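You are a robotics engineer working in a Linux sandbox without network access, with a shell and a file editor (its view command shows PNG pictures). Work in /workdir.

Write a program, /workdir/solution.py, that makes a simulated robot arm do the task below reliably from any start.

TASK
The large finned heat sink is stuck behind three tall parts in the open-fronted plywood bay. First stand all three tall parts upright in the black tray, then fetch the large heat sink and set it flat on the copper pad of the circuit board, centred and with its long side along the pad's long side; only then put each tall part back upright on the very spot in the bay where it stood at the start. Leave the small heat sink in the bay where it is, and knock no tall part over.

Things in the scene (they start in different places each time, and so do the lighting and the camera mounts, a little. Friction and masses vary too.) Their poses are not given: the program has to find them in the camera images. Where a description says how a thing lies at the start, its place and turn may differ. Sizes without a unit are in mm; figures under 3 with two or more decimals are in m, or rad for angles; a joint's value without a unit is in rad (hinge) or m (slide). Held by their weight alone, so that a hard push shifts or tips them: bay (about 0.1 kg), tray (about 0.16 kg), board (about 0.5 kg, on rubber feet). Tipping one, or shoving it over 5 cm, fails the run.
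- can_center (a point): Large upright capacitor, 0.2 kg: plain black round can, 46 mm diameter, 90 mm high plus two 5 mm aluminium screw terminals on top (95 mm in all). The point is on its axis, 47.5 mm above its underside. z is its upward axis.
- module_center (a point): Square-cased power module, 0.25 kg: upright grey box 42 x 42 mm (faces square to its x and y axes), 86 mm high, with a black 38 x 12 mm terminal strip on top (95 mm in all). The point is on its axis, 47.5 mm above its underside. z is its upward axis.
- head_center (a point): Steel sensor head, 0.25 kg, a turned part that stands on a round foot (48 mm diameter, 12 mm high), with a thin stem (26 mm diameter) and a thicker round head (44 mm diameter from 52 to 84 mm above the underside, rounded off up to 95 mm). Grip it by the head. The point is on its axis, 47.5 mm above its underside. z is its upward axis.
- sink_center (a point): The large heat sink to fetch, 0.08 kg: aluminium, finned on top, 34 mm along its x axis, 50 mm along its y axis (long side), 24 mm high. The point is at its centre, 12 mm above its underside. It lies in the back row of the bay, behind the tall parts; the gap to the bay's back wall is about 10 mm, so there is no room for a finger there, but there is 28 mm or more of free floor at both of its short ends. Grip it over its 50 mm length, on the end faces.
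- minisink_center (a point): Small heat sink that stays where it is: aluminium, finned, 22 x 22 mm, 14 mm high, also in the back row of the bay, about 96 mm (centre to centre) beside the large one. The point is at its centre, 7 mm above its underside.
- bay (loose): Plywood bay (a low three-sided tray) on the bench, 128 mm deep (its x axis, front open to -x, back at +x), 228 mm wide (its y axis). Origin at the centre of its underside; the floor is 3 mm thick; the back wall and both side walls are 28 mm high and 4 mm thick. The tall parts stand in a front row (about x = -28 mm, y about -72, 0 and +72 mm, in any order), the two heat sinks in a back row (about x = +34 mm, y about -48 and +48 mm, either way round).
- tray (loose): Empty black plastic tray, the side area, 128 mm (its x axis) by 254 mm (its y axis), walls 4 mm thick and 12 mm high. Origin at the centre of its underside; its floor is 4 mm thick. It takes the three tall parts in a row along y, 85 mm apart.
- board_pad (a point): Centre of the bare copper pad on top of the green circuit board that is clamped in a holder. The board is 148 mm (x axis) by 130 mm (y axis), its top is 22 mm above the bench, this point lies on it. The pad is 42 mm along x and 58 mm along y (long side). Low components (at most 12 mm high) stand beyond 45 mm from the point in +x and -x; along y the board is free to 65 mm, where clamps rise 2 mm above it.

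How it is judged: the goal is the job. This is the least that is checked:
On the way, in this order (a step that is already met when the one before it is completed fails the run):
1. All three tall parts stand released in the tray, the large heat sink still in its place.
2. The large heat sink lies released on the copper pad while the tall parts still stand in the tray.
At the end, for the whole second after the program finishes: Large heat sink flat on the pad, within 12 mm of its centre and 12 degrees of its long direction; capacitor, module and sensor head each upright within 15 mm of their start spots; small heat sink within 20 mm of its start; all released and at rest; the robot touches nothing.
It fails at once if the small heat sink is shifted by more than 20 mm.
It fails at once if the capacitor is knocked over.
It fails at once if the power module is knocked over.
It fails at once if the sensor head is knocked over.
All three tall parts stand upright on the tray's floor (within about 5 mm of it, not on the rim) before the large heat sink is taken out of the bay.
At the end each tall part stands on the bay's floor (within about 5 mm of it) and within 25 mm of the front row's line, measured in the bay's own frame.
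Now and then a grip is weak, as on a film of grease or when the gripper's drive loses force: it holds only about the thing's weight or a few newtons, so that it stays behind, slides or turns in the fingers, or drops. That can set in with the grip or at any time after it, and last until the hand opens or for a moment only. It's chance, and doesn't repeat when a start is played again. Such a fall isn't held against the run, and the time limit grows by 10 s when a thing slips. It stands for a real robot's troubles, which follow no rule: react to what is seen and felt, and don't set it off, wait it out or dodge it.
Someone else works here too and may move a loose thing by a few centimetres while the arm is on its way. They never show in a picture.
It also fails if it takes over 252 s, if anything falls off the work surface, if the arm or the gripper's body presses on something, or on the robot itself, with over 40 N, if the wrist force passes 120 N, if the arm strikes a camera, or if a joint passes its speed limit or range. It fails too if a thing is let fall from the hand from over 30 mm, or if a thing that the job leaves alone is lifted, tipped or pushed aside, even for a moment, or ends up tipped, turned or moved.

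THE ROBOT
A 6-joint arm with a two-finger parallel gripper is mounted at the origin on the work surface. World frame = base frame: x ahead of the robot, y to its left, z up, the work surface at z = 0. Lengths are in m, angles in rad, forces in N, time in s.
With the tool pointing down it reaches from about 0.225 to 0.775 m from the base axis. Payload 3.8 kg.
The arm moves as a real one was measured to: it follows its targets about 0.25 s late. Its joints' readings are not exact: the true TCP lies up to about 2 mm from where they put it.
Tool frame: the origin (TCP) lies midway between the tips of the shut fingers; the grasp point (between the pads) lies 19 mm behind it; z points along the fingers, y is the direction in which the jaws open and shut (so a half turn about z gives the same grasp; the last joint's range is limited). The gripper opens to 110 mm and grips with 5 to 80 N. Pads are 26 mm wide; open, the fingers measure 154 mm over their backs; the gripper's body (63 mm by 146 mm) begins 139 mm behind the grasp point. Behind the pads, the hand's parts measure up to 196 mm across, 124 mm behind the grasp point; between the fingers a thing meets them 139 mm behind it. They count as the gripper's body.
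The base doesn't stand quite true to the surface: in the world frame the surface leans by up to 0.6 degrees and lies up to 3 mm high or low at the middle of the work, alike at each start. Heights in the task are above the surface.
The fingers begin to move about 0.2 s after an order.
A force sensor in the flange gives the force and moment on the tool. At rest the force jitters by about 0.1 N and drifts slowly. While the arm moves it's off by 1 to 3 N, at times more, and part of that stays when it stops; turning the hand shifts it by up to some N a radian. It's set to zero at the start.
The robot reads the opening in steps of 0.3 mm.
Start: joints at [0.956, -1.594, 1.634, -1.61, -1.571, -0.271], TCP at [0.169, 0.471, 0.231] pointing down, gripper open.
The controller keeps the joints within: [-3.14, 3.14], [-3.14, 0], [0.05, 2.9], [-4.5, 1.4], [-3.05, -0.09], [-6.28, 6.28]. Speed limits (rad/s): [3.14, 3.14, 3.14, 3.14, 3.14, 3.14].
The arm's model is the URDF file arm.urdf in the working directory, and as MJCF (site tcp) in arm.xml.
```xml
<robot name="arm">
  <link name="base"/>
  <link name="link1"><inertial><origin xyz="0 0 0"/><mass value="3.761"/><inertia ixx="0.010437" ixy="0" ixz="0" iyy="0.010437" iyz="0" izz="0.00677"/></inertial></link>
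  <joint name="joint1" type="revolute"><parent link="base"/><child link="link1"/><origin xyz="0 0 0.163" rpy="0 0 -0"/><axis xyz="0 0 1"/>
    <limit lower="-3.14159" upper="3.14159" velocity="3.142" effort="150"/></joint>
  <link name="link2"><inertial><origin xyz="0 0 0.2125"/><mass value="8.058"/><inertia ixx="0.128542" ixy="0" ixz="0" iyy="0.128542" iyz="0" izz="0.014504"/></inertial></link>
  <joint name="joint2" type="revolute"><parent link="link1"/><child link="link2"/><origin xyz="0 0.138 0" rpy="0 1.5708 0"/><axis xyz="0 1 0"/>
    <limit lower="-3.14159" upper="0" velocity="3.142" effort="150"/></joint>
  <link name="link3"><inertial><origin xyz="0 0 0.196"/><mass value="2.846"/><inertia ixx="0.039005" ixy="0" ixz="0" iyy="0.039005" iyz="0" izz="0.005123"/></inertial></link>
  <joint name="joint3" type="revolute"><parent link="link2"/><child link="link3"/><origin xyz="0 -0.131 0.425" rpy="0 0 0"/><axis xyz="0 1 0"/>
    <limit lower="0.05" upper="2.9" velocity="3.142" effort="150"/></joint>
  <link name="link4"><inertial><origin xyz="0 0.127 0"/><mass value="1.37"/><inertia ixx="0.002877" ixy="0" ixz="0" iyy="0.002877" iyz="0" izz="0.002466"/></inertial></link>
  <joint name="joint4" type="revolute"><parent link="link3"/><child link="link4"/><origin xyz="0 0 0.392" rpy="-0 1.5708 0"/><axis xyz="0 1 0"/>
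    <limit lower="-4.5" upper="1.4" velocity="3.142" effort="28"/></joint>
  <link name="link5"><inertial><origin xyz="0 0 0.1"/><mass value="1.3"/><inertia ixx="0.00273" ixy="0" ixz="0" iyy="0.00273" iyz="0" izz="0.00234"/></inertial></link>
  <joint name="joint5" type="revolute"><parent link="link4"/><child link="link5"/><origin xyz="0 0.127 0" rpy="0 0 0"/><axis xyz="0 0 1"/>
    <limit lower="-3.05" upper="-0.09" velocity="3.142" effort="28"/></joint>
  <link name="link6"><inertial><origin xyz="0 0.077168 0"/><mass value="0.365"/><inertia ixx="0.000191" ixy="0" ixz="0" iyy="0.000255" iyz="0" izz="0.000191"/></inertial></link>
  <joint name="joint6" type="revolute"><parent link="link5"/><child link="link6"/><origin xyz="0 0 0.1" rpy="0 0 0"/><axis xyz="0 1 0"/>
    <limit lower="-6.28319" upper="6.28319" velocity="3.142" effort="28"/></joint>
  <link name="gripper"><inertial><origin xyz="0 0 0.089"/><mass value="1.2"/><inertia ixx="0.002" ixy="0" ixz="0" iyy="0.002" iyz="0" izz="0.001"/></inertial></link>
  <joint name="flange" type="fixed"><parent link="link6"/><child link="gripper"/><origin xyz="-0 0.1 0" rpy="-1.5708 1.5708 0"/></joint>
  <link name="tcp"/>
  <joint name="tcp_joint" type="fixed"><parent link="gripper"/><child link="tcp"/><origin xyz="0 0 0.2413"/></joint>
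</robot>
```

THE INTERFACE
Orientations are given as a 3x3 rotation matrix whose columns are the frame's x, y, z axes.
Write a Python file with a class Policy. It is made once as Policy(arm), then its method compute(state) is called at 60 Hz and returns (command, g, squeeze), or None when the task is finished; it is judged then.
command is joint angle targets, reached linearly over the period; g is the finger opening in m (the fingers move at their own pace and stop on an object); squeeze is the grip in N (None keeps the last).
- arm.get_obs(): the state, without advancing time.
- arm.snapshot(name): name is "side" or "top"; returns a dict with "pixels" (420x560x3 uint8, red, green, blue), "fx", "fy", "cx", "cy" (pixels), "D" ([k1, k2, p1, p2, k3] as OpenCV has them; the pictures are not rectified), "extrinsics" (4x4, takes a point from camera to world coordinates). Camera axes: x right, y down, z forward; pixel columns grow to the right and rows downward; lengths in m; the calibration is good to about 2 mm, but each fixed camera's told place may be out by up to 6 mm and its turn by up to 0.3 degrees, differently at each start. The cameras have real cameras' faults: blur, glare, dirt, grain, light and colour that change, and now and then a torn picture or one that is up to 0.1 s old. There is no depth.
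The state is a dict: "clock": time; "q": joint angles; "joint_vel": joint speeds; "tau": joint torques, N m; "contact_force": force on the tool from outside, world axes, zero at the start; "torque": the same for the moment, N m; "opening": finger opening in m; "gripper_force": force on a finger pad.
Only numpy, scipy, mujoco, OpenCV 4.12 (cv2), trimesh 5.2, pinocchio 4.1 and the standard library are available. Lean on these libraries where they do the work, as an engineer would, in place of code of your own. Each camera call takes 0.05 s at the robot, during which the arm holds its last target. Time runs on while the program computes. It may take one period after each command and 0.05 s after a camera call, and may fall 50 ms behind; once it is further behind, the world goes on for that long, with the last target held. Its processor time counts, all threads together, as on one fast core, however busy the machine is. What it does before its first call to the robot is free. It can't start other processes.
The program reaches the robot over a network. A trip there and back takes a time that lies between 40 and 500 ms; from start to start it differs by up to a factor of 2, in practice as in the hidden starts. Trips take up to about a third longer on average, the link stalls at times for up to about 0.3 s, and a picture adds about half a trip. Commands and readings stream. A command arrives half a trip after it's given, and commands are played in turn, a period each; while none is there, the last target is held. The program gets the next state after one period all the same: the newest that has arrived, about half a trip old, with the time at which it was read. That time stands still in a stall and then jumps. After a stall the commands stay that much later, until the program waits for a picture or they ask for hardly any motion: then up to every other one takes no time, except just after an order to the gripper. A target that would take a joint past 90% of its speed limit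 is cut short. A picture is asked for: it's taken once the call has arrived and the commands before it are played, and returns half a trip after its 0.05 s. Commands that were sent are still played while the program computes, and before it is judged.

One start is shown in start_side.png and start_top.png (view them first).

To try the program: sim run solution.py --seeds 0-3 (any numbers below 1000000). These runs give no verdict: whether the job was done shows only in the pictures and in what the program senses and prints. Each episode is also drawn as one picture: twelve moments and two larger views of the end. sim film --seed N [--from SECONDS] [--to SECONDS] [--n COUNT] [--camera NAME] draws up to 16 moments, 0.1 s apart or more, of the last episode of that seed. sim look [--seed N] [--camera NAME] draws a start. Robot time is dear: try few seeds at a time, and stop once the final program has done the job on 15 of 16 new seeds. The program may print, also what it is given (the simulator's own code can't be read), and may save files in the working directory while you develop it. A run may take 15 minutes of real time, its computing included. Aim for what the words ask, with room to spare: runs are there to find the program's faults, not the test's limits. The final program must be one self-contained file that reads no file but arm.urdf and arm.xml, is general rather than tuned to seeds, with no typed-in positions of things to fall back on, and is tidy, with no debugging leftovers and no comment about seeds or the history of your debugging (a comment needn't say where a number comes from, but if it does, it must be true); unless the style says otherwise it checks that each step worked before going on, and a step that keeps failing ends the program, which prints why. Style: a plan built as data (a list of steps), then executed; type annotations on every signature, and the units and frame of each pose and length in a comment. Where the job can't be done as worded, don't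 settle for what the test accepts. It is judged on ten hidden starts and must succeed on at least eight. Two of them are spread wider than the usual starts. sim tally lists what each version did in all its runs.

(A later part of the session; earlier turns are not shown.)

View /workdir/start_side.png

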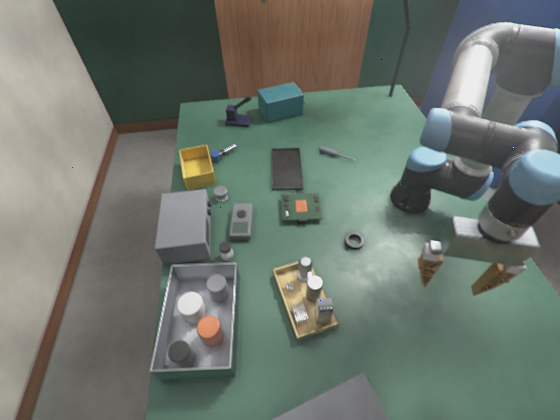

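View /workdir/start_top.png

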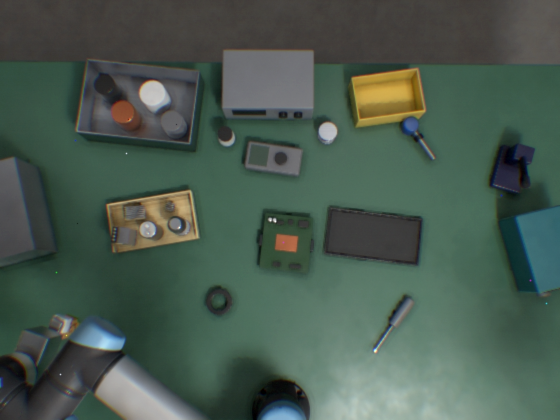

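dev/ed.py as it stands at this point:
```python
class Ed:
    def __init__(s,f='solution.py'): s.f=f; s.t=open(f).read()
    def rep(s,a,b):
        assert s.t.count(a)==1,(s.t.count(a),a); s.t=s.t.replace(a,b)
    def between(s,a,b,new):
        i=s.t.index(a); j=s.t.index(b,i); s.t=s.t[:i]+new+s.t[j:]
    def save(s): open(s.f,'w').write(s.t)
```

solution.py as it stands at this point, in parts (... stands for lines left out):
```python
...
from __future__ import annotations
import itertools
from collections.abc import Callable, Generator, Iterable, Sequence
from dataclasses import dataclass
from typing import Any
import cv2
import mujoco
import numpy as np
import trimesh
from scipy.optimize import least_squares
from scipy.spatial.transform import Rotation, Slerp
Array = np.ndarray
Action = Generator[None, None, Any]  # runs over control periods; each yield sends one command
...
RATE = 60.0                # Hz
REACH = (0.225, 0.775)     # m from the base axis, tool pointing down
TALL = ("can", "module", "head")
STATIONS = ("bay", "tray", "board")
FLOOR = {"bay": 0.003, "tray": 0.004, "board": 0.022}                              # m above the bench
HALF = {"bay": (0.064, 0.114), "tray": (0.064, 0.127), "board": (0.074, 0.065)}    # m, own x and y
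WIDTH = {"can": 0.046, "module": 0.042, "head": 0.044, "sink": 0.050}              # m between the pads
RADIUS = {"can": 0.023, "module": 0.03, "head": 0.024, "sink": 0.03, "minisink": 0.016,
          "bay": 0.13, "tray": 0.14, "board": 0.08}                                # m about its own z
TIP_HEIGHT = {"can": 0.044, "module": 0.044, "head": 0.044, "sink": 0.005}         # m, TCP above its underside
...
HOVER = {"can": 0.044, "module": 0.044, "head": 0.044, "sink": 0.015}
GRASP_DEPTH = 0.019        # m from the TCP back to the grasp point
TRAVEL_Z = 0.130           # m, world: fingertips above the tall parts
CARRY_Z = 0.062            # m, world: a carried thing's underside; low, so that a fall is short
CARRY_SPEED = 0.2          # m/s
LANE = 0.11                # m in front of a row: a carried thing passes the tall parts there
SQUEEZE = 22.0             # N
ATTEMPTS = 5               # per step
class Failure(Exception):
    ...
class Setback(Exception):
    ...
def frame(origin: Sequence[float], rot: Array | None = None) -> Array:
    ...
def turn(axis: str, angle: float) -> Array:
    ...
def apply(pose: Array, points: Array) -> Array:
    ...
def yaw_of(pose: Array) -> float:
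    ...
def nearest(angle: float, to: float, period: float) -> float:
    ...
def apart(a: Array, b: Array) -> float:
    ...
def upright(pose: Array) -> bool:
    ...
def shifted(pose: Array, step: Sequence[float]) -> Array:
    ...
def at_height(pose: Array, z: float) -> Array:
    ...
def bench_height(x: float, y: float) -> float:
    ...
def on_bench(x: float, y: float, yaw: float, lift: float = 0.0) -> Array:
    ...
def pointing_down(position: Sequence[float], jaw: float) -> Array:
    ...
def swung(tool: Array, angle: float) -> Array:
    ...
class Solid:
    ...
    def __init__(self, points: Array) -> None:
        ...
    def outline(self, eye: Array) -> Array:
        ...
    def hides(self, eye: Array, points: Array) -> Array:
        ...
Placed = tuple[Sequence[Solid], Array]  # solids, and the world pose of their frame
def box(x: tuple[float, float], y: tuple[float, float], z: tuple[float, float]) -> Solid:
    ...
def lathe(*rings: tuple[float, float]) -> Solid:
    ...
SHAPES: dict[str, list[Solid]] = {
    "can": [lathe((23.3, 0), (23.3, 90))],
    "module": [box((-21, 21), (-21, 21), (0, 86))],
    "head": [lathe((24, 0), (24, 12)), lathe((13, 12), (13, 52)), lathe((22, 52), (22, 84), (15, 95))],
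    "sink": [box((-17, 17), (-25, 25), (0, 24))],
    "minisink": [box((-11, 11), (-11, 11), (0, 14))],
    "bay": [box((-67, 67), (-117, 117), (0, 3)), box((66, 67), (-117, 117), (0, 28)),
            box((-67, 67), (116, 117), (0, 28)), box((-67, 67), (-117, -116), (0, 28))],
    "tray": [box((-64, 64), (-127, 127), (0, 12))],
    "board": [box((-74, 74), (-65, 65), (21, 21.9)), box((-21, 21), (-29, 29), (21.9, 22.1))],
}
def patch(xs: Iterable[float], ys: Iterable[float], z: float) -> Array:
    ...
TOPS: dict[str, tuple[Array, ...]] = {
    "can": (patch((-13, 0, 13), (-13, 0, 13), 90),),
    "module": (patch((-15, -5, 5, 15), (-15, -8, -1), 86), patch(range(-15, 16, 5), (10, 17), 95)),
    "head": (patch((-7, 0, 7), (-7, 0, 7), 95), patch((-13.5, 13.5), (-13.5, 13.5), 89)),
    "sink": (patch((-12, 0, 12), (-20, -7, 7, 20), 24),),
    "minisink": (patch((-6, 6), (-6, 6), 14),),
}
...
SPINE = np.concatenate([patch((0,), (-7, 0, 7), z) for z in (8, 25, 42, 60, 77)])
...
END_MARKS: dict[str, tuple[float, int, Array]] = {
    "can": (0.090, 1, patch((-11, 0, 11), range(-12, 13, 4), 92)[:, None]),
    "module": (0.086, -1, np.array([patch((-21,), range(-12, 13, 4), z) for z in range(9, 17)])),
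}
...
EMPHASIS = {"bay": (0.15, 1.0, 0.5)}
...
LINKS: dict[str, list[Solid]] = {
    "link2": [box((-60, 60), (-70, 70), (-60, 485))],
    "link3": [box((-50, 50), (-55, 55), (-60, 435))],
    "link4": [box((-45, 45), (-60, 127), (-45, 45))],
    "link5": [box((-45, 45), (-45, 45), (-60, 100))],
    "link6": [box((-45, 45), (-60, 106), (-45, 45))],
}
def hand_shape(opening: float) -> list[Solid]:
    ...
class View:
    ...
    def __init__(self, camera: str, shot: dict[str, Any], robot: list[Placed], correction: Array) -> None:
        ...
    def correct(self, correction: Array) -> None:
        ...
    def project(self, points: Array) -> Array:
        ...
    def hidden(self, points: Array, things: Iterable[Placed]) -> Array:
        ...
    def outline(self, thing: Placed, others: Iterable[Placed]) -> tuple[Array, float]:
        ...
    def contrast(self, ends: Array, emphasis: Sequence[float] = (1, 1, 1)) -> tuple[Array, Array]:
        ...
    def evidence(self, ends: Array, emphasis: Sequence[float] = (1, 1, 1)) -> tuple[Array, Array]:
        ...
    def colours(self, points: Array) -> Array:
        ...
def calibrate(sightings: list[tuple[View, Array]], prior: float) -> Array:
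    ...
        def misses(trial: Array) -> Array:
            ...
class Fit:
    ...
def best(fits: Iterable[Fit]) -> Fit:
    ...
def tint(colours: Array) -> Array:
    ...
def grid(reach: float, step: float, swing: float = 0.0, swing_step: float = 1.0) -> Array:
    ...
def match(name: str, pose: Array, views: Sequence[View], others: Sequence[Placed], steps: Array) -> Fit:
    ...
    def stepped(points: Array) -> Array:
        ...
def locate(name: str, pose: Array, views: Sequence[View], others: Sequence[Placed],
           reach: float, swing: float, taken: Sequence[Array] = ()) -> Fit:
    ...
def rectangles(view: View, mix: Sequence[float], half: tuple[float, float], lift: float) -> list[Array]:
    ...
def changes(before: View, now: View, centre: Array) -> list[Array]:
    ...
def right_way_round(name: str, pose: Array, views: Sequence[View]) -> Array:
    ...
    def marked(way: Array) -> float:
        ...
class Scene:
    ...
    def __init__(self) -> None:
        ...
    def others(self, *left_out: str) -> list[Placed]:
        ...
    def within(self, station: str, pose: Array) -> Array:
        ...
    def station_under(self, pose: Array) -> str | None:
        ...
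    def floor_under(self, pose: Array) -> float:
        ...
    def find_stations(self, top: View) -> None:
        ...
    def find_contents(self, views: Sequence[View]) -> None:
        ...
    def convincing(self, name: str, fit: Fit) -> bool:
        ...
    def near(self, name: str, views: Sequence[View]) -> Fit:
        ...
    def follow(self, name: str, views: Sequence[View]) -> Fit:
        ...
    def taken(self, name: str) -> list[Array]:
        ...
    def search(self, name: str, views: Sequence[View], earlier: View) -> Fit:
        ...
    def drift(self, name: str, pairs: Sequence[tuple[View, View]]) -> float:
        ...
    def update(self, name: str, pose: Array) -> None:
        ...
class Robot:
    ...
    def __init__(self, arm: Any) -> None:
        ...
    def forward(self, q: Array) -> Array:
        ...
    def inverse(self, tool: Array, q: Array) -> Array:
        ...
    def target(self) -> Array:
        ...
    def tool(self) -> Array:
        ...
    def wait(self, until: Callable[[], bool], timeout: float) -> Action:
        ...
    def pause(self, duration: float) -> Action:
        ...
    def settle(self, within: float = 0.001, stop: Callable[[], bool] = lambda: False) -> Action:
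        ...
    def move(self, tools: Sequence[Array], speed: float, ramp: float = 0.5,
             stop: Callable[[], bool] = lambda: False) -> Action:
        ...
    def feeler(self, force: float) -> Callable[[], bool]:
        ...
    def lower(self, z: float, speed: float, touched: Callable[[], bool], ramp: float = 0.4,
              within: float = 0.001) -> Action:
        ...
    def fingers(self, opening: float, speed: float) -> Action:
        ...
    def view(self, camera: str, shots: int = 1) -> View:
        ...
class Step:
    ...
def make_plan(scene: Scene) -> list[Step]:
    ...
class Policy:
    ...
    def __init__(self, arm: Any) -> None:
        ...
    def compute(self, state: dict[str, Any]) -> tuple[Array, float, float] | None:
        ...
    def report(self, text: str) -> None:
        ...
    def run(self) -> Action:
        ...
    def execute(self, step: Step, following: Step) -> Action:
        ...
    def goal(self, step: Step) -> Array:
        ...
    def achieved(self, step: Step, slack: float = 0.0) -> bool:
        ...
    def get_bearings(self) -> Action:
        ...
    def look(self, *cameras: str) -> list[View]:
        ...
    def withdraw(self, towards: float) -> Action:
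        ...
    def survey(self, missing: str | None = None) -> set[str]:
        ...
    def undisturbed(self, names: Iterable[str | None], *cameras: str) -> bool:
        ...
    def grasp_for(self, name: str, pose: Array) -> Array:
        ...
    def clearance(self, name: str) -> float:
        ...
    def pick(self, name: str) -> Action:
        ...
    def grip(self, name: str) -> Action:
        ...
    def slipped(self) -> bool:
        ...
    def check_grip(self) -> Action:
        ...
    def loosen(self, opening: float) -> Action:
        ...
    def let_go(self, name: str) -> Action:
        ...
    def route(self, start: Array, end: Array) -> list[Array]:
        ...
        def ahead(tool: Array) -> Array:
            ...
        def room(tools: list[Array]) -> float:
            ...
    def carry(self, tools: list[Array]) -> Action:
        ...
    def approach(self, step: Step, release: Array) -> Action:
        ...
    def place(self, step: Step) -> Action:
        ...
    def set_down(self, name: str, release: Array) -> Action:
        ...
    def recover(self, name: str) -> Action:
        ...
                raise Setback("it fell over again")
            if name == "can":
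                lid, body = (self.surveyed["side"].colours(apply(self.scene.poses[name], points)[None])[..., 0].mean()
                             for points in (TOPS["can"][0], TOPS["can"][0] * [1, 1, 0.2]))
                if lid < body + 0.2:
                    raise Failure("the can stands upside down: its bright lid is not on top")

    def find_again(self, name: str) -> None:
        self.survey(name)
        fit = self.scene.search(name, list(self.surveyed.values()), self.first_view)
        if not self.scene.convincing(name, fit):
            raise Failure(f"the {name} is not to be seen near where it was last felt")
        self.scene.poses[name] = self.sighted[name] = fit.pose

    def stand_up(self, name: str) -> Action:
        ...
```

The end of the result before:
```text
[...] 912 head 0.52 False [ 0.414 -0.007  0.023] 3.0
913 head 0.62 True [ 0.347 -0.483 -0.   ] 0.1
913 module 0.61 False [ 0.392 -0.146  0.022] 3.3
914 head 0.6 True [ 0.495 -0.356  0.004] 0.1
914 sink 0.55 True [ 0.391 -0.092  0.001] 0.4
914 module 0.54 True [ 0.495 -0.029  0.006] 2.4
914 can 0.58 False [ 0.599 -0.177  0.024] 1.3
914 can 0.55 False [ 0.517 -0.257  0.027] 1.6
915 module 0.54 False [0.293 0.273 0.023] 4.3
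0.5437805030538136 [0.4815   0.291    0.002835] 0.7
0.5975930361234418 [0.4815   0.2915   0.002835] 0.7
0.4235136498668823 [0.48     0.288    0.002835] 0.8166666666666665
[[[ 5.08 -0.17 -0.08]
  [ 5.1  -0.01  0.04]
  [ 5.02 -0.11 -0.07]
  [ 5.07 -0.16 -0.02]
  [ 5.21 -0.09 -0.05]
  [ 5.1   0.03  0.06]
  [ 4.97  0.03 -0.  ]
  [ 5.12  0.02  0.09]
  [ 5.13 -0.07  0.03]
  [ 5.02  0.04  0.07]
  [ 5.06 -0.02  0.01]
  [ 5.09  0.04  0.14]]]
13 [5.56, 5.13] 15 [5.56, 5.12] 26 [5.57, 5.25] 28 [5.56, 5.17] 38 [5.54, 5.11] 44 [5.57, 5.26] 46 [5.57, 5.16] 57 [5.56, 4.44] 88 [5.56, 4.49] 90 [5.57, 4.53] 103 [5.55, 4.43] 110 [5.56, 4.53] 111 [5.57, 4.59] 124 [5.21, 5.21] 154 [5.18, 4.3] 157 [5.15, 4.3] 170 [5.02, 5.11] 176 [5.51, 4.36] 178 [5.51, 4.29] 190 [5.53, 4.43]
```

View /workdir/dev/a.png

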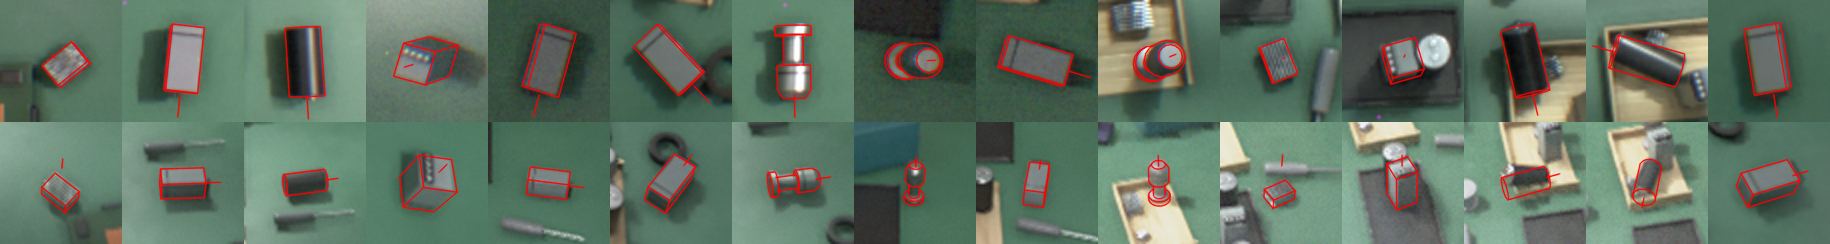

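```bash
cd /workdir; python - <<'E'
import sys; sys.path.insert(0,'dev')
from ed import Ed
e=Ed(); rep,between=e.rep,e.between
rep('''    def find_again(self, name: str) -> None:
''','''    def find_again(self, name: str) -> None:
        """Search for the thing. A faint fit will do if it is just where the thing was last felt."""
''')
rep('''        if not self.scene.convincing(name, fit):
            raise Failure(f"the {name} is not to''','''        as_felt = upright(fit.pose) and apart(fit.pose, self.scene.poses[name]) < 0.01
        if not (as_felt or self.scene.convincing(name, fit)):
            raise Failure(f"the {name} is not to''')
e.save()
E
wc solution.py; awk 'length>120' solution.py; sed -n '1,60p;470,640p' solution.py
```

```bash
cd /workdir; sed -n '/^# --* the job/,$p' solution.py
```

```text
 1122  7371 59644 solution.py
"""Fetch the large heat sink from behind three tall parts, seat it on the board, put the parts back.

The cameras are first calibrated against the robot's own hand. Things are found by laying their
outlines on the colour edges of both pictures. The job is a list of Steps; each is looked at before
the hand goes down, watched through the fingers and the wrist force, and checked afterwards.

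Units are m, rad, N and s unless a comment says otherwise. A pose is a 4x4 matrix; "world" is the
robot's base frame, and a tool pose is the world pose of the TCP.
"""
from __future__ import annotations

import itertools
from collections.abc import Callable, Generator, Iterable, Sequence
from dataclasses import dataclass
from typing import Any

import cv2
import mujoco
import numpy as np
import trimesh
from scipy.optimize import least_squares
from scipy.spatial.transform import Rotation, Slerp

Array = np.ndarray
Action = Generator[None, None, Any]  # runs over control periods; each yield sends one command
cv2.setNumThreads(1)

RATE = 60.0                # Hz
REACH = (0.225, 0.775)     # m from the base axis, tool pointing down
TALL = ("can", "module", "head")
STATIONS = ("bay", "tray", "board")
FLOOR = {"bay": 0.003, "tray": 0.004, "board": 0.022}                              # m above the bench
HALF = {"bay": (0.064, 0.114), "tray": (0.064, 0.127), "board": (0.074, 0.065)}    # m, own x and y
WIDTH = {"can": 0.046, "module": 0.042, "head": 0.044, "sink": 0.050}              # m between the pads
RADIUS = {"can": 0.023, "module": 0.03, "head": 0.024, "sink": 0.03, "minisink": 0.016,
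          "bay": 0.13, "tray": 0.14, "board": 0.08}                                # m about its own z
TIP_HEIGHT = {"can": 0.044, "module": 0.044, "head": 0.044, "sink": 0.005}         # m, TCP above its underside
# m, a held thing's underside above its spot, low enough that it cannot slide out below the fingertips
HOVER = {"can": 0.044, "module": 0.044, "head": 0.044, "sink": 0.015}
GRASP_DEPTH = 0.019        # m from the TCP back to the grasp point
TRAVEL_Z = 0.130           # m, world: fingertips above the tall parts
CARRY_Z = 0.062            # m, world: a carried thing's underside; low, so that a fall is short
CARRY_SPEED = 0.2          # m/s
LANE = 0.11                # m in front of a row: a carried thing passes the tall parts there
SQUEEZE = 22.0             # N
ATTEMPTS = 5               # per step


class Failure(Exception):
    """The job cannot go on."""


class Setback(Exception):
    """This attempt at a step went wrong; the hand is empty again and the step may be repeated."""


# ------------------------------------------------------------------ geometry

def frame(origin: Sequence[float], rot: Array | None = None) -> Array:
    """Pose from an origin (m) and a 3x3 rotation."""


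class Scene:
    """What is known of the things: their world poses, kept up to date from pictures."""

    def __init__(self) -> None:
        self.poses: dict[str, Array] = {}
        self.first_scores: dict[str, float] = {}

    def others(self, *left_out: str) -> list[Placed]:
        return [(SHAPES[name], pose) for name, pose in self.poses.items() if name not in left_out]

    def within(self, station: str, pose: Array) -> Array:
        """A world pose expressed in the station's frame."""
        return np.linalg.inv(self.poses[station]) @ pose

    def station_under(self, pose: Array) -> str | None:
        """The station that a world pose lies over, if any."""
        return next((station for station in STATIONS
                     if np.all(np.abs(self.within(station, pose)[:2, 3]) < HALF[station])), None)

    def floor_under(self, pose: Array) -> float:
        """World z (m) of the surface under a world pose."""
        return bench_height(*pose[:2, 3]) + FLOOR.get(self.station_under(pose), 0.0)

    def find_stations(self, top: View) -> None:
        """Find the wooden bay, the copper pad and the black tray anywhere within reach."""
        for name, mix, half, lift in (("bay", (0, 1, 1), HALF["bay"], 0.02),
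                                      ("board", (0, 1, 0.3), (0.021, 0.029), FLOOR["board"]),
                                      ("tray", (-0.5, 1, 0), HALF["tray"], 0.01)):
            free = [pose for pose in rectangles(top, mix, half, lift)
                    if all(apart(pose, taken) > 0.12 for taken in self.poses.values())]
            if not free:
                raise Failure(f"the {name} was not found")
            self.poses[name] = locate(name, free[0], [top], [], 0.009, 0.09).pose

    def find_contents(self, views: Sequence[View]) -> None:
        """Tell which thing stands at each place of the bay's two rows, and exactly where."""
        bay, floor = self.poses["bay"], FLOOR["bay"]
        row = [bay @ frame([-0.028, y, floor]) for y in (-0.072, 0.0, 0.072)]
        fits = {}
        for name, i in itertools.product(TALL, range(3)):
            others = self.others() + [(SHAPES["can"], row[j]) for j in range(3) if j != i]
            fits[name, i] = locate(name, row[i], views, others, 0.012, 0.5)
            if name == "module":  # its terminal strip may face either way
                flipped = locate(name, shifted(row[i], (0, 0, np.pi)), views, others, 0.012, 0.5)
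                fits[name, i] = best([fits[name, i], flipped])
        order = max(itertools.permutations(TALL),
                    key=lambda names: sum(fits[name, i].score for i, name in enumerate(names)))
        self.poses.update({name: fits[name, i].pose for i, name in enumerate(order)})

        back = [bay @ frame([0.034, y, floor]) for y in (-0.048, 0.048)]
        sinks = [locate("sink", spot, views, self.others(), 0.012, 0.15) for spot in back]
        large = int(sinks[1].score > sinks[0].score)
        self.poses["sink"] = sinks[large].pose
        self.poses["minisink"] = locate("minisink", back[1 - large], views, self.others(), 0.012, 0.8).pose
        self.first_scores = {name: self.near(name, views).score for name in self.poses}

    def convincing(self, name: str, fit: Fit) -> bool:
        """Whether a fit is good enough to be the thing, judged by how it looked at the start."""
        return fit.score > 0.72 * min(self.first_scores[name], 0.55)

    def near(self, name: str, views: Sequence[View]) -> Fit:
        """The best fit close to the thing's known pose. The top camera's view comes first among the
        views; it alone places the stations."""
        views = views[:1] if name in STATIONS else views
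        return locate(name, self.poses[name], views, self.others(name), 0.003, 0.003 / RADIUS[name])

    def follow(self, name: str, views: Sequence[View]) -> Fit:
        """Where the thing is now, given that it may have been moved by a few centimetres."""
        views = views[:1] if name in STATIONS else views
        pose, others, here = self.poses[name], self.others(name), self.near(name, views)
        around = match(name, pose, views, others, grid(0.052, 0.004))
        if apart(around.pose, pose) > 0.005 or apart(here.pose, pose) > 0.004 or not self.convincing(name, here):
            moved = locate(name, pose, views, others, 0.056, 0.25 if name in STATIONS else 0.5, self.taken(name))
            if moved.score > here.score + 0.03:
                return moved
        return here

    def taken(self, name: str) -> list[Array]:
        """World poses of the other things, which this one cannot share."""
        return [pose for other, pose in self.poses.items() if other != name and not {name, other} & {*STATIONS}]

    def search(self, name: str, views: Sequence[View], earlier: View) -> Fit:
        """Find a thing that fell near its recorded pose, standing or lying. It is also looked for
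        wherever the top camera's view differs from an earlier one."""
        others, taken, felt = self.others(name), self.taken(name), self.poses[name]
        places = [(frame(felt[:3, 3]), 0.056)]
        places += [(frame(spot), 0.028) for spot in changes(earlier, views[0], felt)
                   if all(apart(frame(spot), other) > 0.04 for other in taken)]
        grounds = [(at_height(place, self.floor_under(place)), reach) for place, reach in places]
        rough = best(locate(name, shifted(ground, (0, 0, k * np.pi / 2)), views[:1], others, reach, 0.8, taken)
                     for ground, reach in grounds for k in range({"module": 4, "sink": 2}.get(name, 1)))
        standing = locate(name, at_height(rough.pose, self.floor_under(rough.pose)), views, others, 0.009, 0.15)
        if name not in TALL or standing.score > 0.95 * self.first_scores[name]:
            return standing
        on_side = frame([0, 0, WIDTH[name] / 2], turn("y", np.pi / 2)) @ frame([0, 0, -0.0475])
        rough = best(locate(name, shifted(ground, (0, 0, k * np.pi / 6)) @ on_side, views[:1], others, 0.028, 0.27)
                     for ground, _ in grounds for k in range(12))
        lying = locate(name, rough.pose, views, others, 0.003, 0.05)
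        return best([standing, Fit(right_way_round(name, lying.pose, views), lying.score)])

    def drift(self, name: str, pairs: Sequence[tuple[View, View]]) -> float:
        """How far (m) the thing has moved between the earlier and later view of each pair."""
        steps, mismatch = grid(0.042, 0.003), 0.0
        for before, now in pairs:
            others = [*before.robot, *now.robot, *self.others(name)]
            pieces, _ = now.outline((SHAPES[name], self.poses[name]), others)
            if len(pieces):
                was, length = before.contrast(before.project(pieces[None]))
                found, _ = now.contrast(now.project(pieces + steps[:, None, None]))
                mismatch = mismatch + ((found - was) ** 2).sum(-1) @ length[0]
        return float(np.linalg.norm(steps[np.argmin(mismatch)]))

    def update(self, name: str, pose: Array) -> None:
        """Record a thing's new world pose; a station that was moved takes its contents along."""
        if name in STATIONS and apart(pose, self.poses[name]) > 0.005:
            carry = pose @ np.linalg.inv(self.poses[name])
            for other in [other for other in self.poses if other not in STATIONS]:
                if self.station_under(self.poses[other]) == name:
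                    self.poses[other] = carry @ self.poses[other]
        self.poses[name] = pose


# ------------------------------------------------------------------ the robot

class Robot:
    """The arm and hand: kinematics, the command being sent, and motions as Actions."""

    def __init__(self, arm: Any) -> None:
        self.arm = arm
        self.model = mujoco.MjModel.from_xml_path("arm.xml")
        self.data = mujoco.MjData(self.model)
        self.corrections = {"top": np.zeros(6), "side": np.zeros(6)}
        self.state: dict[str, Any] = {}
        self.q = np.zeros(6)   # rad, joint targets
        self.opening = 0.11    # m, finger target

    def forward(self, q: Array) -> Array:
        """Tool pose at joint angles q (rad)."""
        self.data.qpos[:] = q
        mujoco.mj_kinematics(self.model, self.data)
        return frame(self.data.site_xpos[0], self.data.site_xmat[0].reshape(3, 3))

    def inverse(self, tool: Array, q: Array) -> Array:
        """Joint angles (rad) near q that give the tool pose."""
        jacobian = np.zeros((6, 6))
        for _ in range(30):
            now = self.forward(q)
            miss = np.r_[tool[:3, 3] - now[:3, 3], cv2.Rodrigues(tool[:3, :3] @ now[:3, :3].T)[0][:, 0]]
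            if np.abs(miss).max() < 2e-5:
                break
            mujoco.mj_comPos(self.model, self.data)
            mujoco.mj_jacSite(self.model, self.data, jacobian[:3], jacobian[3:], 0)
            q = q + np.linalg.solve(jacobian.T @ jacobian + 1e-5 * np.eye(6), jacobian.T @ miss)
        low, high = self.model.jnt_range.T
        if np.abs(miss).max() > 1e-3 or np.any(q < low) or np.any(q > high):
            raise Failure(f"the arm cannot reach {tool[:3, 3].round(3)}")
        return q

    @property
    def target(self) -> Array:
        """The commanded tool pose."""
        return self.forward(self.q)

    @property
    def tool(self) -> Array:
        """The tool pose as last read."""
        return self.forward(self.state["q"])

    def wait(self, until: Callable[[], bool], timeout: float) -> Action:
```

```text
# ------------------------------------------------------------------ the job

@dataclass(frozen=True)
class Step:
    """Bring a thing to a spot of a station."""
    thing: str
    station: str
    spot: Array        # pose of the thing's underside in the station's frame
    tolerance: float   # m, horizontal: how near the spot it has to be seen afterwards


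def make_plan(scene: Scene) -> list[Step]:
    """The whole job, from where the things stand at the start."""
    homes = {name: scene.within("bay", scene.poses[name]) for name in TALL}
    row = sorted(TALL, key=lambda name: -homes[name][1, 3])  # the side camera's nearest first
    slots = [frame([0.0, y, FLOOR["tray"]]) for y in (-0.083, 0.0, 0.083)]
    return [*(Step(name, "tray", slot, 0.012) for name, slot in zip(row, slots)),
            Step("sink", "board", frame([0.0, 0.0, FLOOR["board"]]), 0.008),
            *(Step(name, "bay", homes[name], 0.009) for name in reversed(row))]


class Policy:
    """Runs the job, one command per call."""

    def __init__(self, arm: Any) -> None:
        self.robot = Robot(arm)
        self.scene = Scene()
        self.first_view: View | None = None   # the top camera's, at the start
        self.surveyed: dict[str, View] = {}   # the last survey's views, by camera
        self.sighted: dict[str, Array] = {}   # each thing's world pose as last seen
        self.park = np.eye(4)                 # tool pose at the start, out of the cameras' way
        self.held: str | None = None
        self.in_hand = np.eye(4)              # pose of the held thing in the tool frame
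        self.grip_width = 0.0                 # m, the opening at which it was gripped
        self.weakened = False                 # whether this grip's force has sagged at any time
        self.job = self.run()

    def compute(self, state: dict[str, Any]) -> tuple[Array, float, float] | None:
        self.robot.state = state
        if self.held and state["gripper_force"] < 0.6 * SQUEEZE:
            self.weakened = True
        try:
            next(self.job)
        except StopIteration:
            return None
        except Failure as failure:
            self.report(f"stopped: {failure}")
            return None
        return self.robot.q, float(self.robot.opening), SQUEEZE

    def report(self, text: str) -> None:
        print(f"[{self.robot.state['clock']:5.1f} s] {text}")

    def run(self) -> Action:
        self.robot.q = np.array(self.robot.state["q"])
        self.park = self.robot.target
        yield from self.get_bearings()
        plan = make_plan(self.scene)
        yield from self.withdraw(self.scene.poses[plan[0].thing][1, 3])
        self.survey()
        for index, step in enumerate(plan):
            following = plan[min(index + 1, len(plan) - 1)]
            yield from self.execute(step, following)
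            for earlier in {done.thing: done for done in plan[:index + 1]}.values():
                if not self.achieved(earlier, 0.003):
                    self.report(f"the {earlier.thing} is no longer where it was put")
                    yield from self.execute(earlier, following)
        yield from self.robot.settle()
        self.report("done")

    def execute(self, step: Step, following: Step) -> Action:
        """Carry out one step, and repeat it until the pictures show that it has worked."""
        name, lost = step.thing, False
        for _ in range(ATTEMPTS):
            try:
                if lost:
                    yield from self.recover(name)
                if not (lost and self.achieved(step)):
                    yield from self.pick(name)
                    yield from self.place(step)
                    yield from self.withdraw(self.scene.poses[following.thing][1, 3])
                    if name not in self.survey():
                        raise Setback("it is not seen where it was set down")
            except Setback as setback:
                self.report(f"{name}: {setback}")
                lost = True
                continue
            miss = apart(self.sighted[name], self.goal(step))
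            self.report(f"the {name} is seen {miss * 1000:.1f} mm from its spot on the {step.station}")
            if self.achieved(step):
                return
            self.scene.poses[name], lost = self.sighted[name], False
        raise Failure(f"the {name} could not be brought to the {step.station} in {ATTEMPTS} attempts")

    def goal(self, step: Step) -> Array:
        """World pose of the step's spot."""
        pose = self.scene.poses[step.station] @ step.spot
        return at_height(pose, self.scene.floor_under(pose))

    def achieved(self, step: Step, slack: float = 0.0) -> bool:
        """Whether the thing was last seen on its spot, allowing a slack (m) beyond the step's tolerance."""
        pose, goal = self.sighted[step.thing], self.goal(step)
        askew = abs(nearest(yaw_of(pose) - yaw_of(goal), 0.0, np.pi)) if step.thing == "sink" else 0.0
        return upright(pose) and apart(pose, goal) < step.tolerance + slack and askew < np.radians(9)

    # -------------------------------------------------------------- looking

    def get_bearings(self) -> Action:
        """Calibrate the top camera on the hand, shown to it at three places, and the side camera on
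        the stations as the top camera places them; then find the things."""
        robot, scene = self.robot, self.scene
        top, side = robot.view("top", 3), robot.view("side")
        robot.opening = 0.07
        sightings = []
        for bearing in (0.5, 0.0, -0.5):  # rad about the base axis
            outward = turn("z", bearing)
            tilted = outward @ turn("y", -0.9) @ pointing_down((0, 0, 0), np.pi / 2)[:3, :3]
            yield from robot.move([frame(outward @ [0.6, 0.0, 0.16], tilted)], 0.4)
            yield from robot.settle(0.001)
            view = robot.view("top")
            sightings.append((view, view.outline(view.robot[0], view.robot[1:])[0]))
        robot.corrections["top"] = calibrate(sightings, 1.0)
        top.correct(robot.corrections["top"])
        scene.find_stations(top)
        edges = [side.outline(station, side.robot)[0] for station in scene.others()]
        robot.corrections["side"] = calibrate([(side, np.concatenate(edges))], 0.5)
        scene.find_contents([top, side])
        self.first_view, self.sighted = top, dict(scene.poses)

    def look(self, *cameras: str) -> list[View]:
        """Take pictures, noting where the held thing hangs in them."""
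        views = [self.robot.view(camera) for camera in cameras]
        if self.held:
            self.scene.poses[self.held] = self.robot.tool @ self.in_hand
        return views

    def withdraw(self, towards: float) -> Action:
        """Draw the arm back from the stations, on the way towards a world y (m)."""
        robot = self.robot
        height = max(TRAVEL_Z + 0.02, robot.target[2, 3])
        front = min(self.scene.poses[station][0, 3] for station in STATIONS)
        x = np.clip(front - 0.21, REACH[0] + 0.015, 0.28)  # m, world: the arm then hides no station from above
        lookout = pointing_down((x, np.clip(towards, -0.3, 0.3), height), np.pi)
        if self.held:
            lookout[:3, :3] = robot.target[:3, :3]
        yield from robot.move([lookout], CARRY_SPEED if self.held else 0.44)

    def survey(self, missing: str | None = None) -> set[str]:
        """Bring the poses of all things but the missing one up to date; returns those that were seen.
        Anything unexpected is looked at again, since a picture may be faulty."""
        scene, seen = self.scene, set()
        names = [name for name in (*STATIONS, *TALL, "sink") if name not in (self.held, missing)]
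        for _ in range(3):
            views, settled = self.look("top", "side"), True
            self.surveyed = {view.camera: view for view in views}
            for name in names:
                fit = scene.follow(name, views)
                if not scene.convincing(name, fit):
                    settled = False
                    continue
                seen.add(name)
                self.sighted[name] = fit.pose
                moved = apart(fit.pose, scene.poses[name]) > (0.005 if name in STATIONS else 0.009)
                if moved or name in STATIONS:  # otherwise, where the hand put a thing is known better
                    scene.update(name, fit.pose)
                settled = settled and not moved
            if settled:
                break
        return seen

    def undisturbed(self, names: Iterable[str | None], *cameras: str) -> bool:
        """Whether the things are still where the last survey saw them, judged from under the arm."""
        pairs = [(self.surveyed[view.camera], view) for view in self.look(*cameras)]
        moved = [name for name in names if name and self.scene.drift(name, pairs) > 0.008]
        if moved:
            self.report(f"seems to have been moved: {', '.join(moved)}")
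        return not moved

    # -------------------------------------------------------------- handling

    def grasp_for(self, name: str, pose: Array) -> Array:
        """Tool pose that grips an upright thing at a world pose. Tall parts are gripped across their row."""
        station = self.scene.station_under(pose)
        jaw = yaw_of(self.scene.poses[station]) if station else 0.0
        if name == "module":
            jaw = nearest(yaw_of(pose), jaw, np.pi / 2)
        elif name == "sink":
            jaw = yaw_of(pose) + np.pi / 2
        return pointing_down(pose[:3, 3] + [0, 0, TIP_HEIGHT[name]], jaw)

    def clearance(self, name: str) -> float:
        """Gap (m) to leave between each open finger and the thing."""
        if name != "sink":
            return 0.016
        finger = 0.020  # m, its thickness up to the height of the bay's wall
        if self.scene.station_under(self.scene.poses[name]) != "bay":
            return 0.010
        to_wall = 0.110 - abs(self.scene.within("bay", self.scene.poses[name])[1, 3]) - WIDTH[name] / 2
        return float(np.clip((to_wall - finger) / 2, 0.005, 0.008))

    def pick(self, name: str) -> Action:
        """Grip the thing and lift it to carrying height."""
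        robot, scene = self.robot, self.scene
        grasp = self.grasp_for(name, scene.poses[name])
        robot.opening = WIDTH[name] + 2 * self.clearance(name)
        yield from robot.move([at_height(grasp, TRAVEL_Z)], 0.35)
        if not self.undisturbed([scene.station_under(grasp), name], "side"):
            raise Setback("looking again before gripping it")
        touched, blocked = robot.feeler(7.0), False
        if name == "sink":  # the gaps are narrow: try them a little way first
            blocked = yield from robot.lower(scene.poses[name][2, 3] + 0.020, 0.11, touched)
        blocked = blocked or (yield from robot.lower(grasp[2, 3], 0.08, touched, within=0.003))
        if blocked:
            yield from robot.move([at_height(grasp, TRAVEL_Z)], 0.12)
            raise Setback("the fingers met something on the way down")

        yield from self.grip(name)
        yield from robot.move([at_height(grasp, CARRY_Z + TIP_HEIGHT[name])], 0.1, 0.5)
        yield from robot.settle(0.003)
        yield from self.check_grip()
        if self.weakened:
            yield from robot.lower(grasp[2, 3] + HOVER[name], 0.03, robot.feeler(4.5))
            yield from self.set_down(name, grasp)
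            yield from self.let_go(name)
            raise Setback("the grip was weak, so it was put back")

    def grip(self, name: str) -> Action:
        """Shut the fingers on the thing, and check that they have it."""
        robot = self.robot
        yield from robot.fingers(WIDTH[name] - 0.012, 0.08)
        yield from robot.wait(lambda: robot.state["gripper_force"] > 0.5 * SQUEEZE, 1.5)
        yield from robot.pause(0.1)
        self.grip_width = robot.state["opening"]
        if abs(self.grip_width - WIDTH[name] + 0.001) > 0.005:  # the pads give a little
            yield from self.let_go(name)
            raise Setback(f"the fingers shut to {self.grip_width * 1000:.0f} mm")
        self.held, self.weakened = name, False
        self.in_hand = np.linalg.inv(robot.target) @ self.scene.poses[name]

    def slipped(self) -> bool:
        """Whether the fingers have shut further than the held thing allows."""
        return self.robot.state["opening"] < self.grip_width - 0.005

    def check_grip(self) -> Action:
        """If the held thing is gone, free the hand and break off the attempt."""
        if self.slipped():
            name = self.held
            pose = self.robot.tool @ self.in_hand
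            self.scene.poses[name] = at_height(pose, self.scene.floor_under(pose))
            yield from self.let_go(name)
            raise Setback("it slipped out of the fingers")

    def loosen(self, opening: float) -> Action:
        """Open the fingers to an opening (m), and check that they have."""
        robot, self.held = self.robot, None
        yield from robot.fingers(opening, 0.1)
        if not (yield from robot.wait(lambda: robot.state["opening"] > opening - 0.005, 2.5)):
            raise Failure("the fingers do not open")

    def let_go(self, name: str) -> Action:
        """Open the fingers and rise clear of the tall parts."""
        robot = self.robot
        yield from self.loosen(WIDTH[name] + 2 * self.clearance(name))
        yield from robot.move([at_height(robot.target, max(TRAVEL_Z, robot.target[2, 3]))], 0.16, 0.4)

    def route(self, start: Array, end: Array) -> list[Array]:
        """Tool poses that take the held thing from start to end, round the standing tall parts
        if there is a way in front of them, otherwise over them."""
        standing = np.array([self.scene.poses[name][:2, 3] for name in TALL if name != self.held])

        def ahead(tool: Array) -> Array:
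            station = self.scene.station_under(tool)
            heading = yaw_of(self.scene.poses[station]) if station else 0.0
            return shifted(tool, (-LANE * np.cos(heading), -LANE * np.sin(heading), 0.0))

        def room(tools: list[Array]) -> float:
            spots = np.concatenate([np.linspace(a[:2, 3], b[:2, 3], 60) for a, b in itertools.pairwise(tools)])
            return float(np.linalg.norm(spots[:, None] - standing, axis=-1).min())

        out, back = ahead(start), ahead(end)
        front = min(out[0, 3], back[0, 3], standing[:, 0].min() - LANE)
        corners = [shifted(tool, (front - tool[0, 3], 0.0, 0.0)) for tool in (out, back)]
        for lead, lane, tail in (([], [start, end], []), ([start], [out, end], []), ([], [start, back], [end]),
                                 ([start], [out, back], [end]), ([start], [out, *corners, back], [end])):
            way = [*lead, *lane, *tail]
            reachable = all(np.hypot(*tool[:2, 3]) > REACH[0] for tool in way[1:-1])
            if reachable and room(lane) > 0.085 and room(way) > 0.058:
                return way[1:]
        over = TRAVEL_Z + TIP_HEIGHT[self.held]
        return [at_height(start, over), at_height(end, over), end]

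    def carry(self, tools: list[Array]) -> Action:
        """Take the held thing through tool poses, watching the grip."""
        far = apart(self.robot.target, tools[-1]) > 0.15
        yield from self.robot.move(tools, CARRY_SPEED if far else 0.13, 0.7, self.slipped)
        yield from self.check_grip()

    def approach(self, step: Step, release: Array) -> Action:
        """Carry the held thing to just above the tool pose of its release. Returns False if the
        station is seen to have moved, before entering a row of tall parts or on arrival."""
        name = step.thing
        *way, above = self.route(self.robot.target, at_height(release, CARRY_Z + TIP_HEIGHT[name]))
        if way and abs(apart(way[-1], above) - LANE) < 0.001:
            yield from self.carry(way)
            way = []
            if not self.undisturbed([step.station], "top"):
                return False
        yield from self.carry([*way, above])
        yield from self.carry([at_height(release, release[2, 3] + HOVER[name])])
        return self.undisturbed([step.station], "side", "top")

    def place(self, step: Step) -> Action:
        """Bring the held thing to the step's spot and leave it there."""
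        robot, name = self.robot, step.thing
        for _ in range(ATTEMPTS):
            release = self.grasp_for(name, self.goal(step))
            if (yield from self.approach(step, release)):
                yield from self.set_down(name, release)
                yield from self.let_go(name)
                return
            yield from self.carry([at_height(robot.target, TRAVEL_Z + TIP_HEIGHT[name])])
            yield from self.withdraw(release[1, 3])
            self.survey()
        raise Failure(f"the {step.station} does not stay in place")

    def set_down(self, name: str, release: Array) -> Action:
        """Lower the held thing until it is felt to stand, at about the tool pose of its release."""
        robot, floor = self.robot, release[2, 3]
        yield from self.check_grip()
        touched = robot.feeler(4.5)
        sound = not self.weakened and robot.state["opening"] > self.grip_width - 0.001
        landed = yield from robot.lower(floor - 0.001, 0.05 if sound else 0.012, touched, 0.7, 0.0004)
        early = robot.target[2, 3] > floor + 0.004
        if landed and early:  # it hung low and was pushed up in the fingers: find the floor again, slowly
            yield from robot.pause(0.8)
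        if early or not landed:
            landed = yield from robot.lower(floor - 0.006, 0.007, touched, 0.1)
        self.scene.poses[name] = release @ self.in_hand
        if not landed:
            yield from self.let_go(name)
            raise Setback("it was not felt to land")

    # -------------------------------------------------------------- after a setback

    def recover(self, name: str) -> Action:
        """Take the arm out of the cameras' way, find the thing again, and stand it up if it has fallen over."""
        yield from self.robot.move([at_height(self.robot.target, TRAVEL_Z + 0.03), self.park], 0.4)
        self.find_again(name)
        if not upright(self.scene.poses[name]):
            self.report(f"the {name} lies on its side; standing it up")
            yield from self.stand_up(name)
            yield from self.withdraw(0.0)
            self.find_again(name)
            if not upright(self.scene.poses[name]):
                raise Setback("it fell over again")
            if name == "can":
                lid, body = (self.surveyed["side"].colours(apply(self.scene.poses[name], points)[None])[..., 0].mean()
                             for points in (TOPS["can"][0], TOPS["can"][0] * [1, 1, 0.2]))
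                if lid < body + 0.2:
                    raise Failure("the can stands upside down: its bright lid is not on top")

    def find_again(self, name: str) -> None:
        """Search for the thing. A faint fit will do if it is just where the thing was last felt."""
        self.survey(name)
        fit = self.scene.search(name, list(self.surveyed.values()), self.first_view)
        as_felt = upright(fit.pose) and apart(fit.pose, self.scene.poses[name]) < 0.01
        if not (as_felt or self.scene.convincing(name, fit)):
            raise Failure(f"the {name} is not to be seen near where it was last felt")
        self.scene.poses[name] = self.sighted[name] = fit.pose

    def stand_up(self, name: str) -> Action:
        """Bring a lying part to the open bench by the parking place, where the hand has room to
        lean either way. There, grip it leaning one way and set it down leaning the other."""
        robot, scene, lying = self.robot, self.scene, self.scene.poses[name]
        along = lying[:3, 2]
        across = np.cross([0.0, 0.0, 1.0], along)
        # The grasp point lies a little above the part's axis, so that the fingertips clear the floor.
        tip = apply(lying, [0, 0, TIP_HEIGHT[name] + GRASP_DEPTH]) + [0, 0, 0.007 - GRASP_DEPTH]
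        grasp = frame(tip, np.c_[-along, across, [0, 0, -1]])
        fingers = tip[:2] + np.linspace(-0.075, 0.075, 16)[:, None] * across[:2]
        crowded = any(np.linalg.norm(fingers - scene.poses[other][:2, 3], axis=1).min() < 0.04
                      for other in TALL if other != name)
        if crowded or not REACH[0] < np.hypot(*tip[:2]) < REACH[1]:
            raise Failure(f"the {name} lies where the hand cannot get at it")

        robot.opening = WIDTH[name] + 0.024
        yield from robot.move([at_height(grasp, TRAVEL_Z + 0.03), at_height(grasp, TRAVEL_Z)], 0.3)
        yield from robot.lower(tip[2] + 0.04, 0.08, lambda: False, within=0.003)
        if (yield from robot.lower(tip[2], 0.012, robot.feeler(5.0))):
            yield from self.let_go(name)
            raise Setback("the fingers met something on the way down")
        yield from self.grip(name)

        x, y = 0.55 * self.park[:2, 3] / np.hypot(*self.park[:2, 3])
        rest = frame([x, y, bench_height(x, y) + tip[2] - scene.floor_under(lying)], self.park[:3, :3])
        yield from self.carry([at_height(grasp, TRAVEL_Z), at_height(rest, TRAVEL_Z), at_height(rest, 0.03)])
        yield from self.set_down(name, rest)
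        yield from self.loosen(WIDTH[name] + 0.008)
        yield from robot.move([swung(rest, np.pi / 4)], 0.1)
        yield from robot.settle()
        yield from self.grip(name)

        righted = swung(robot.target, -np.pi / 2)
        release = at_height(righted, righted[2, 3] - (righted @ self.in_hand)[2, 3] + bench_height(x, y))
        high = release[2, 3] + 0.035
        yield from self.carry([at_height(robot.target, high)])
        yield from self.carry([at_height(release, high)])
        yield from self.set_down(name, release)
        yield from self.let_go(name)
```

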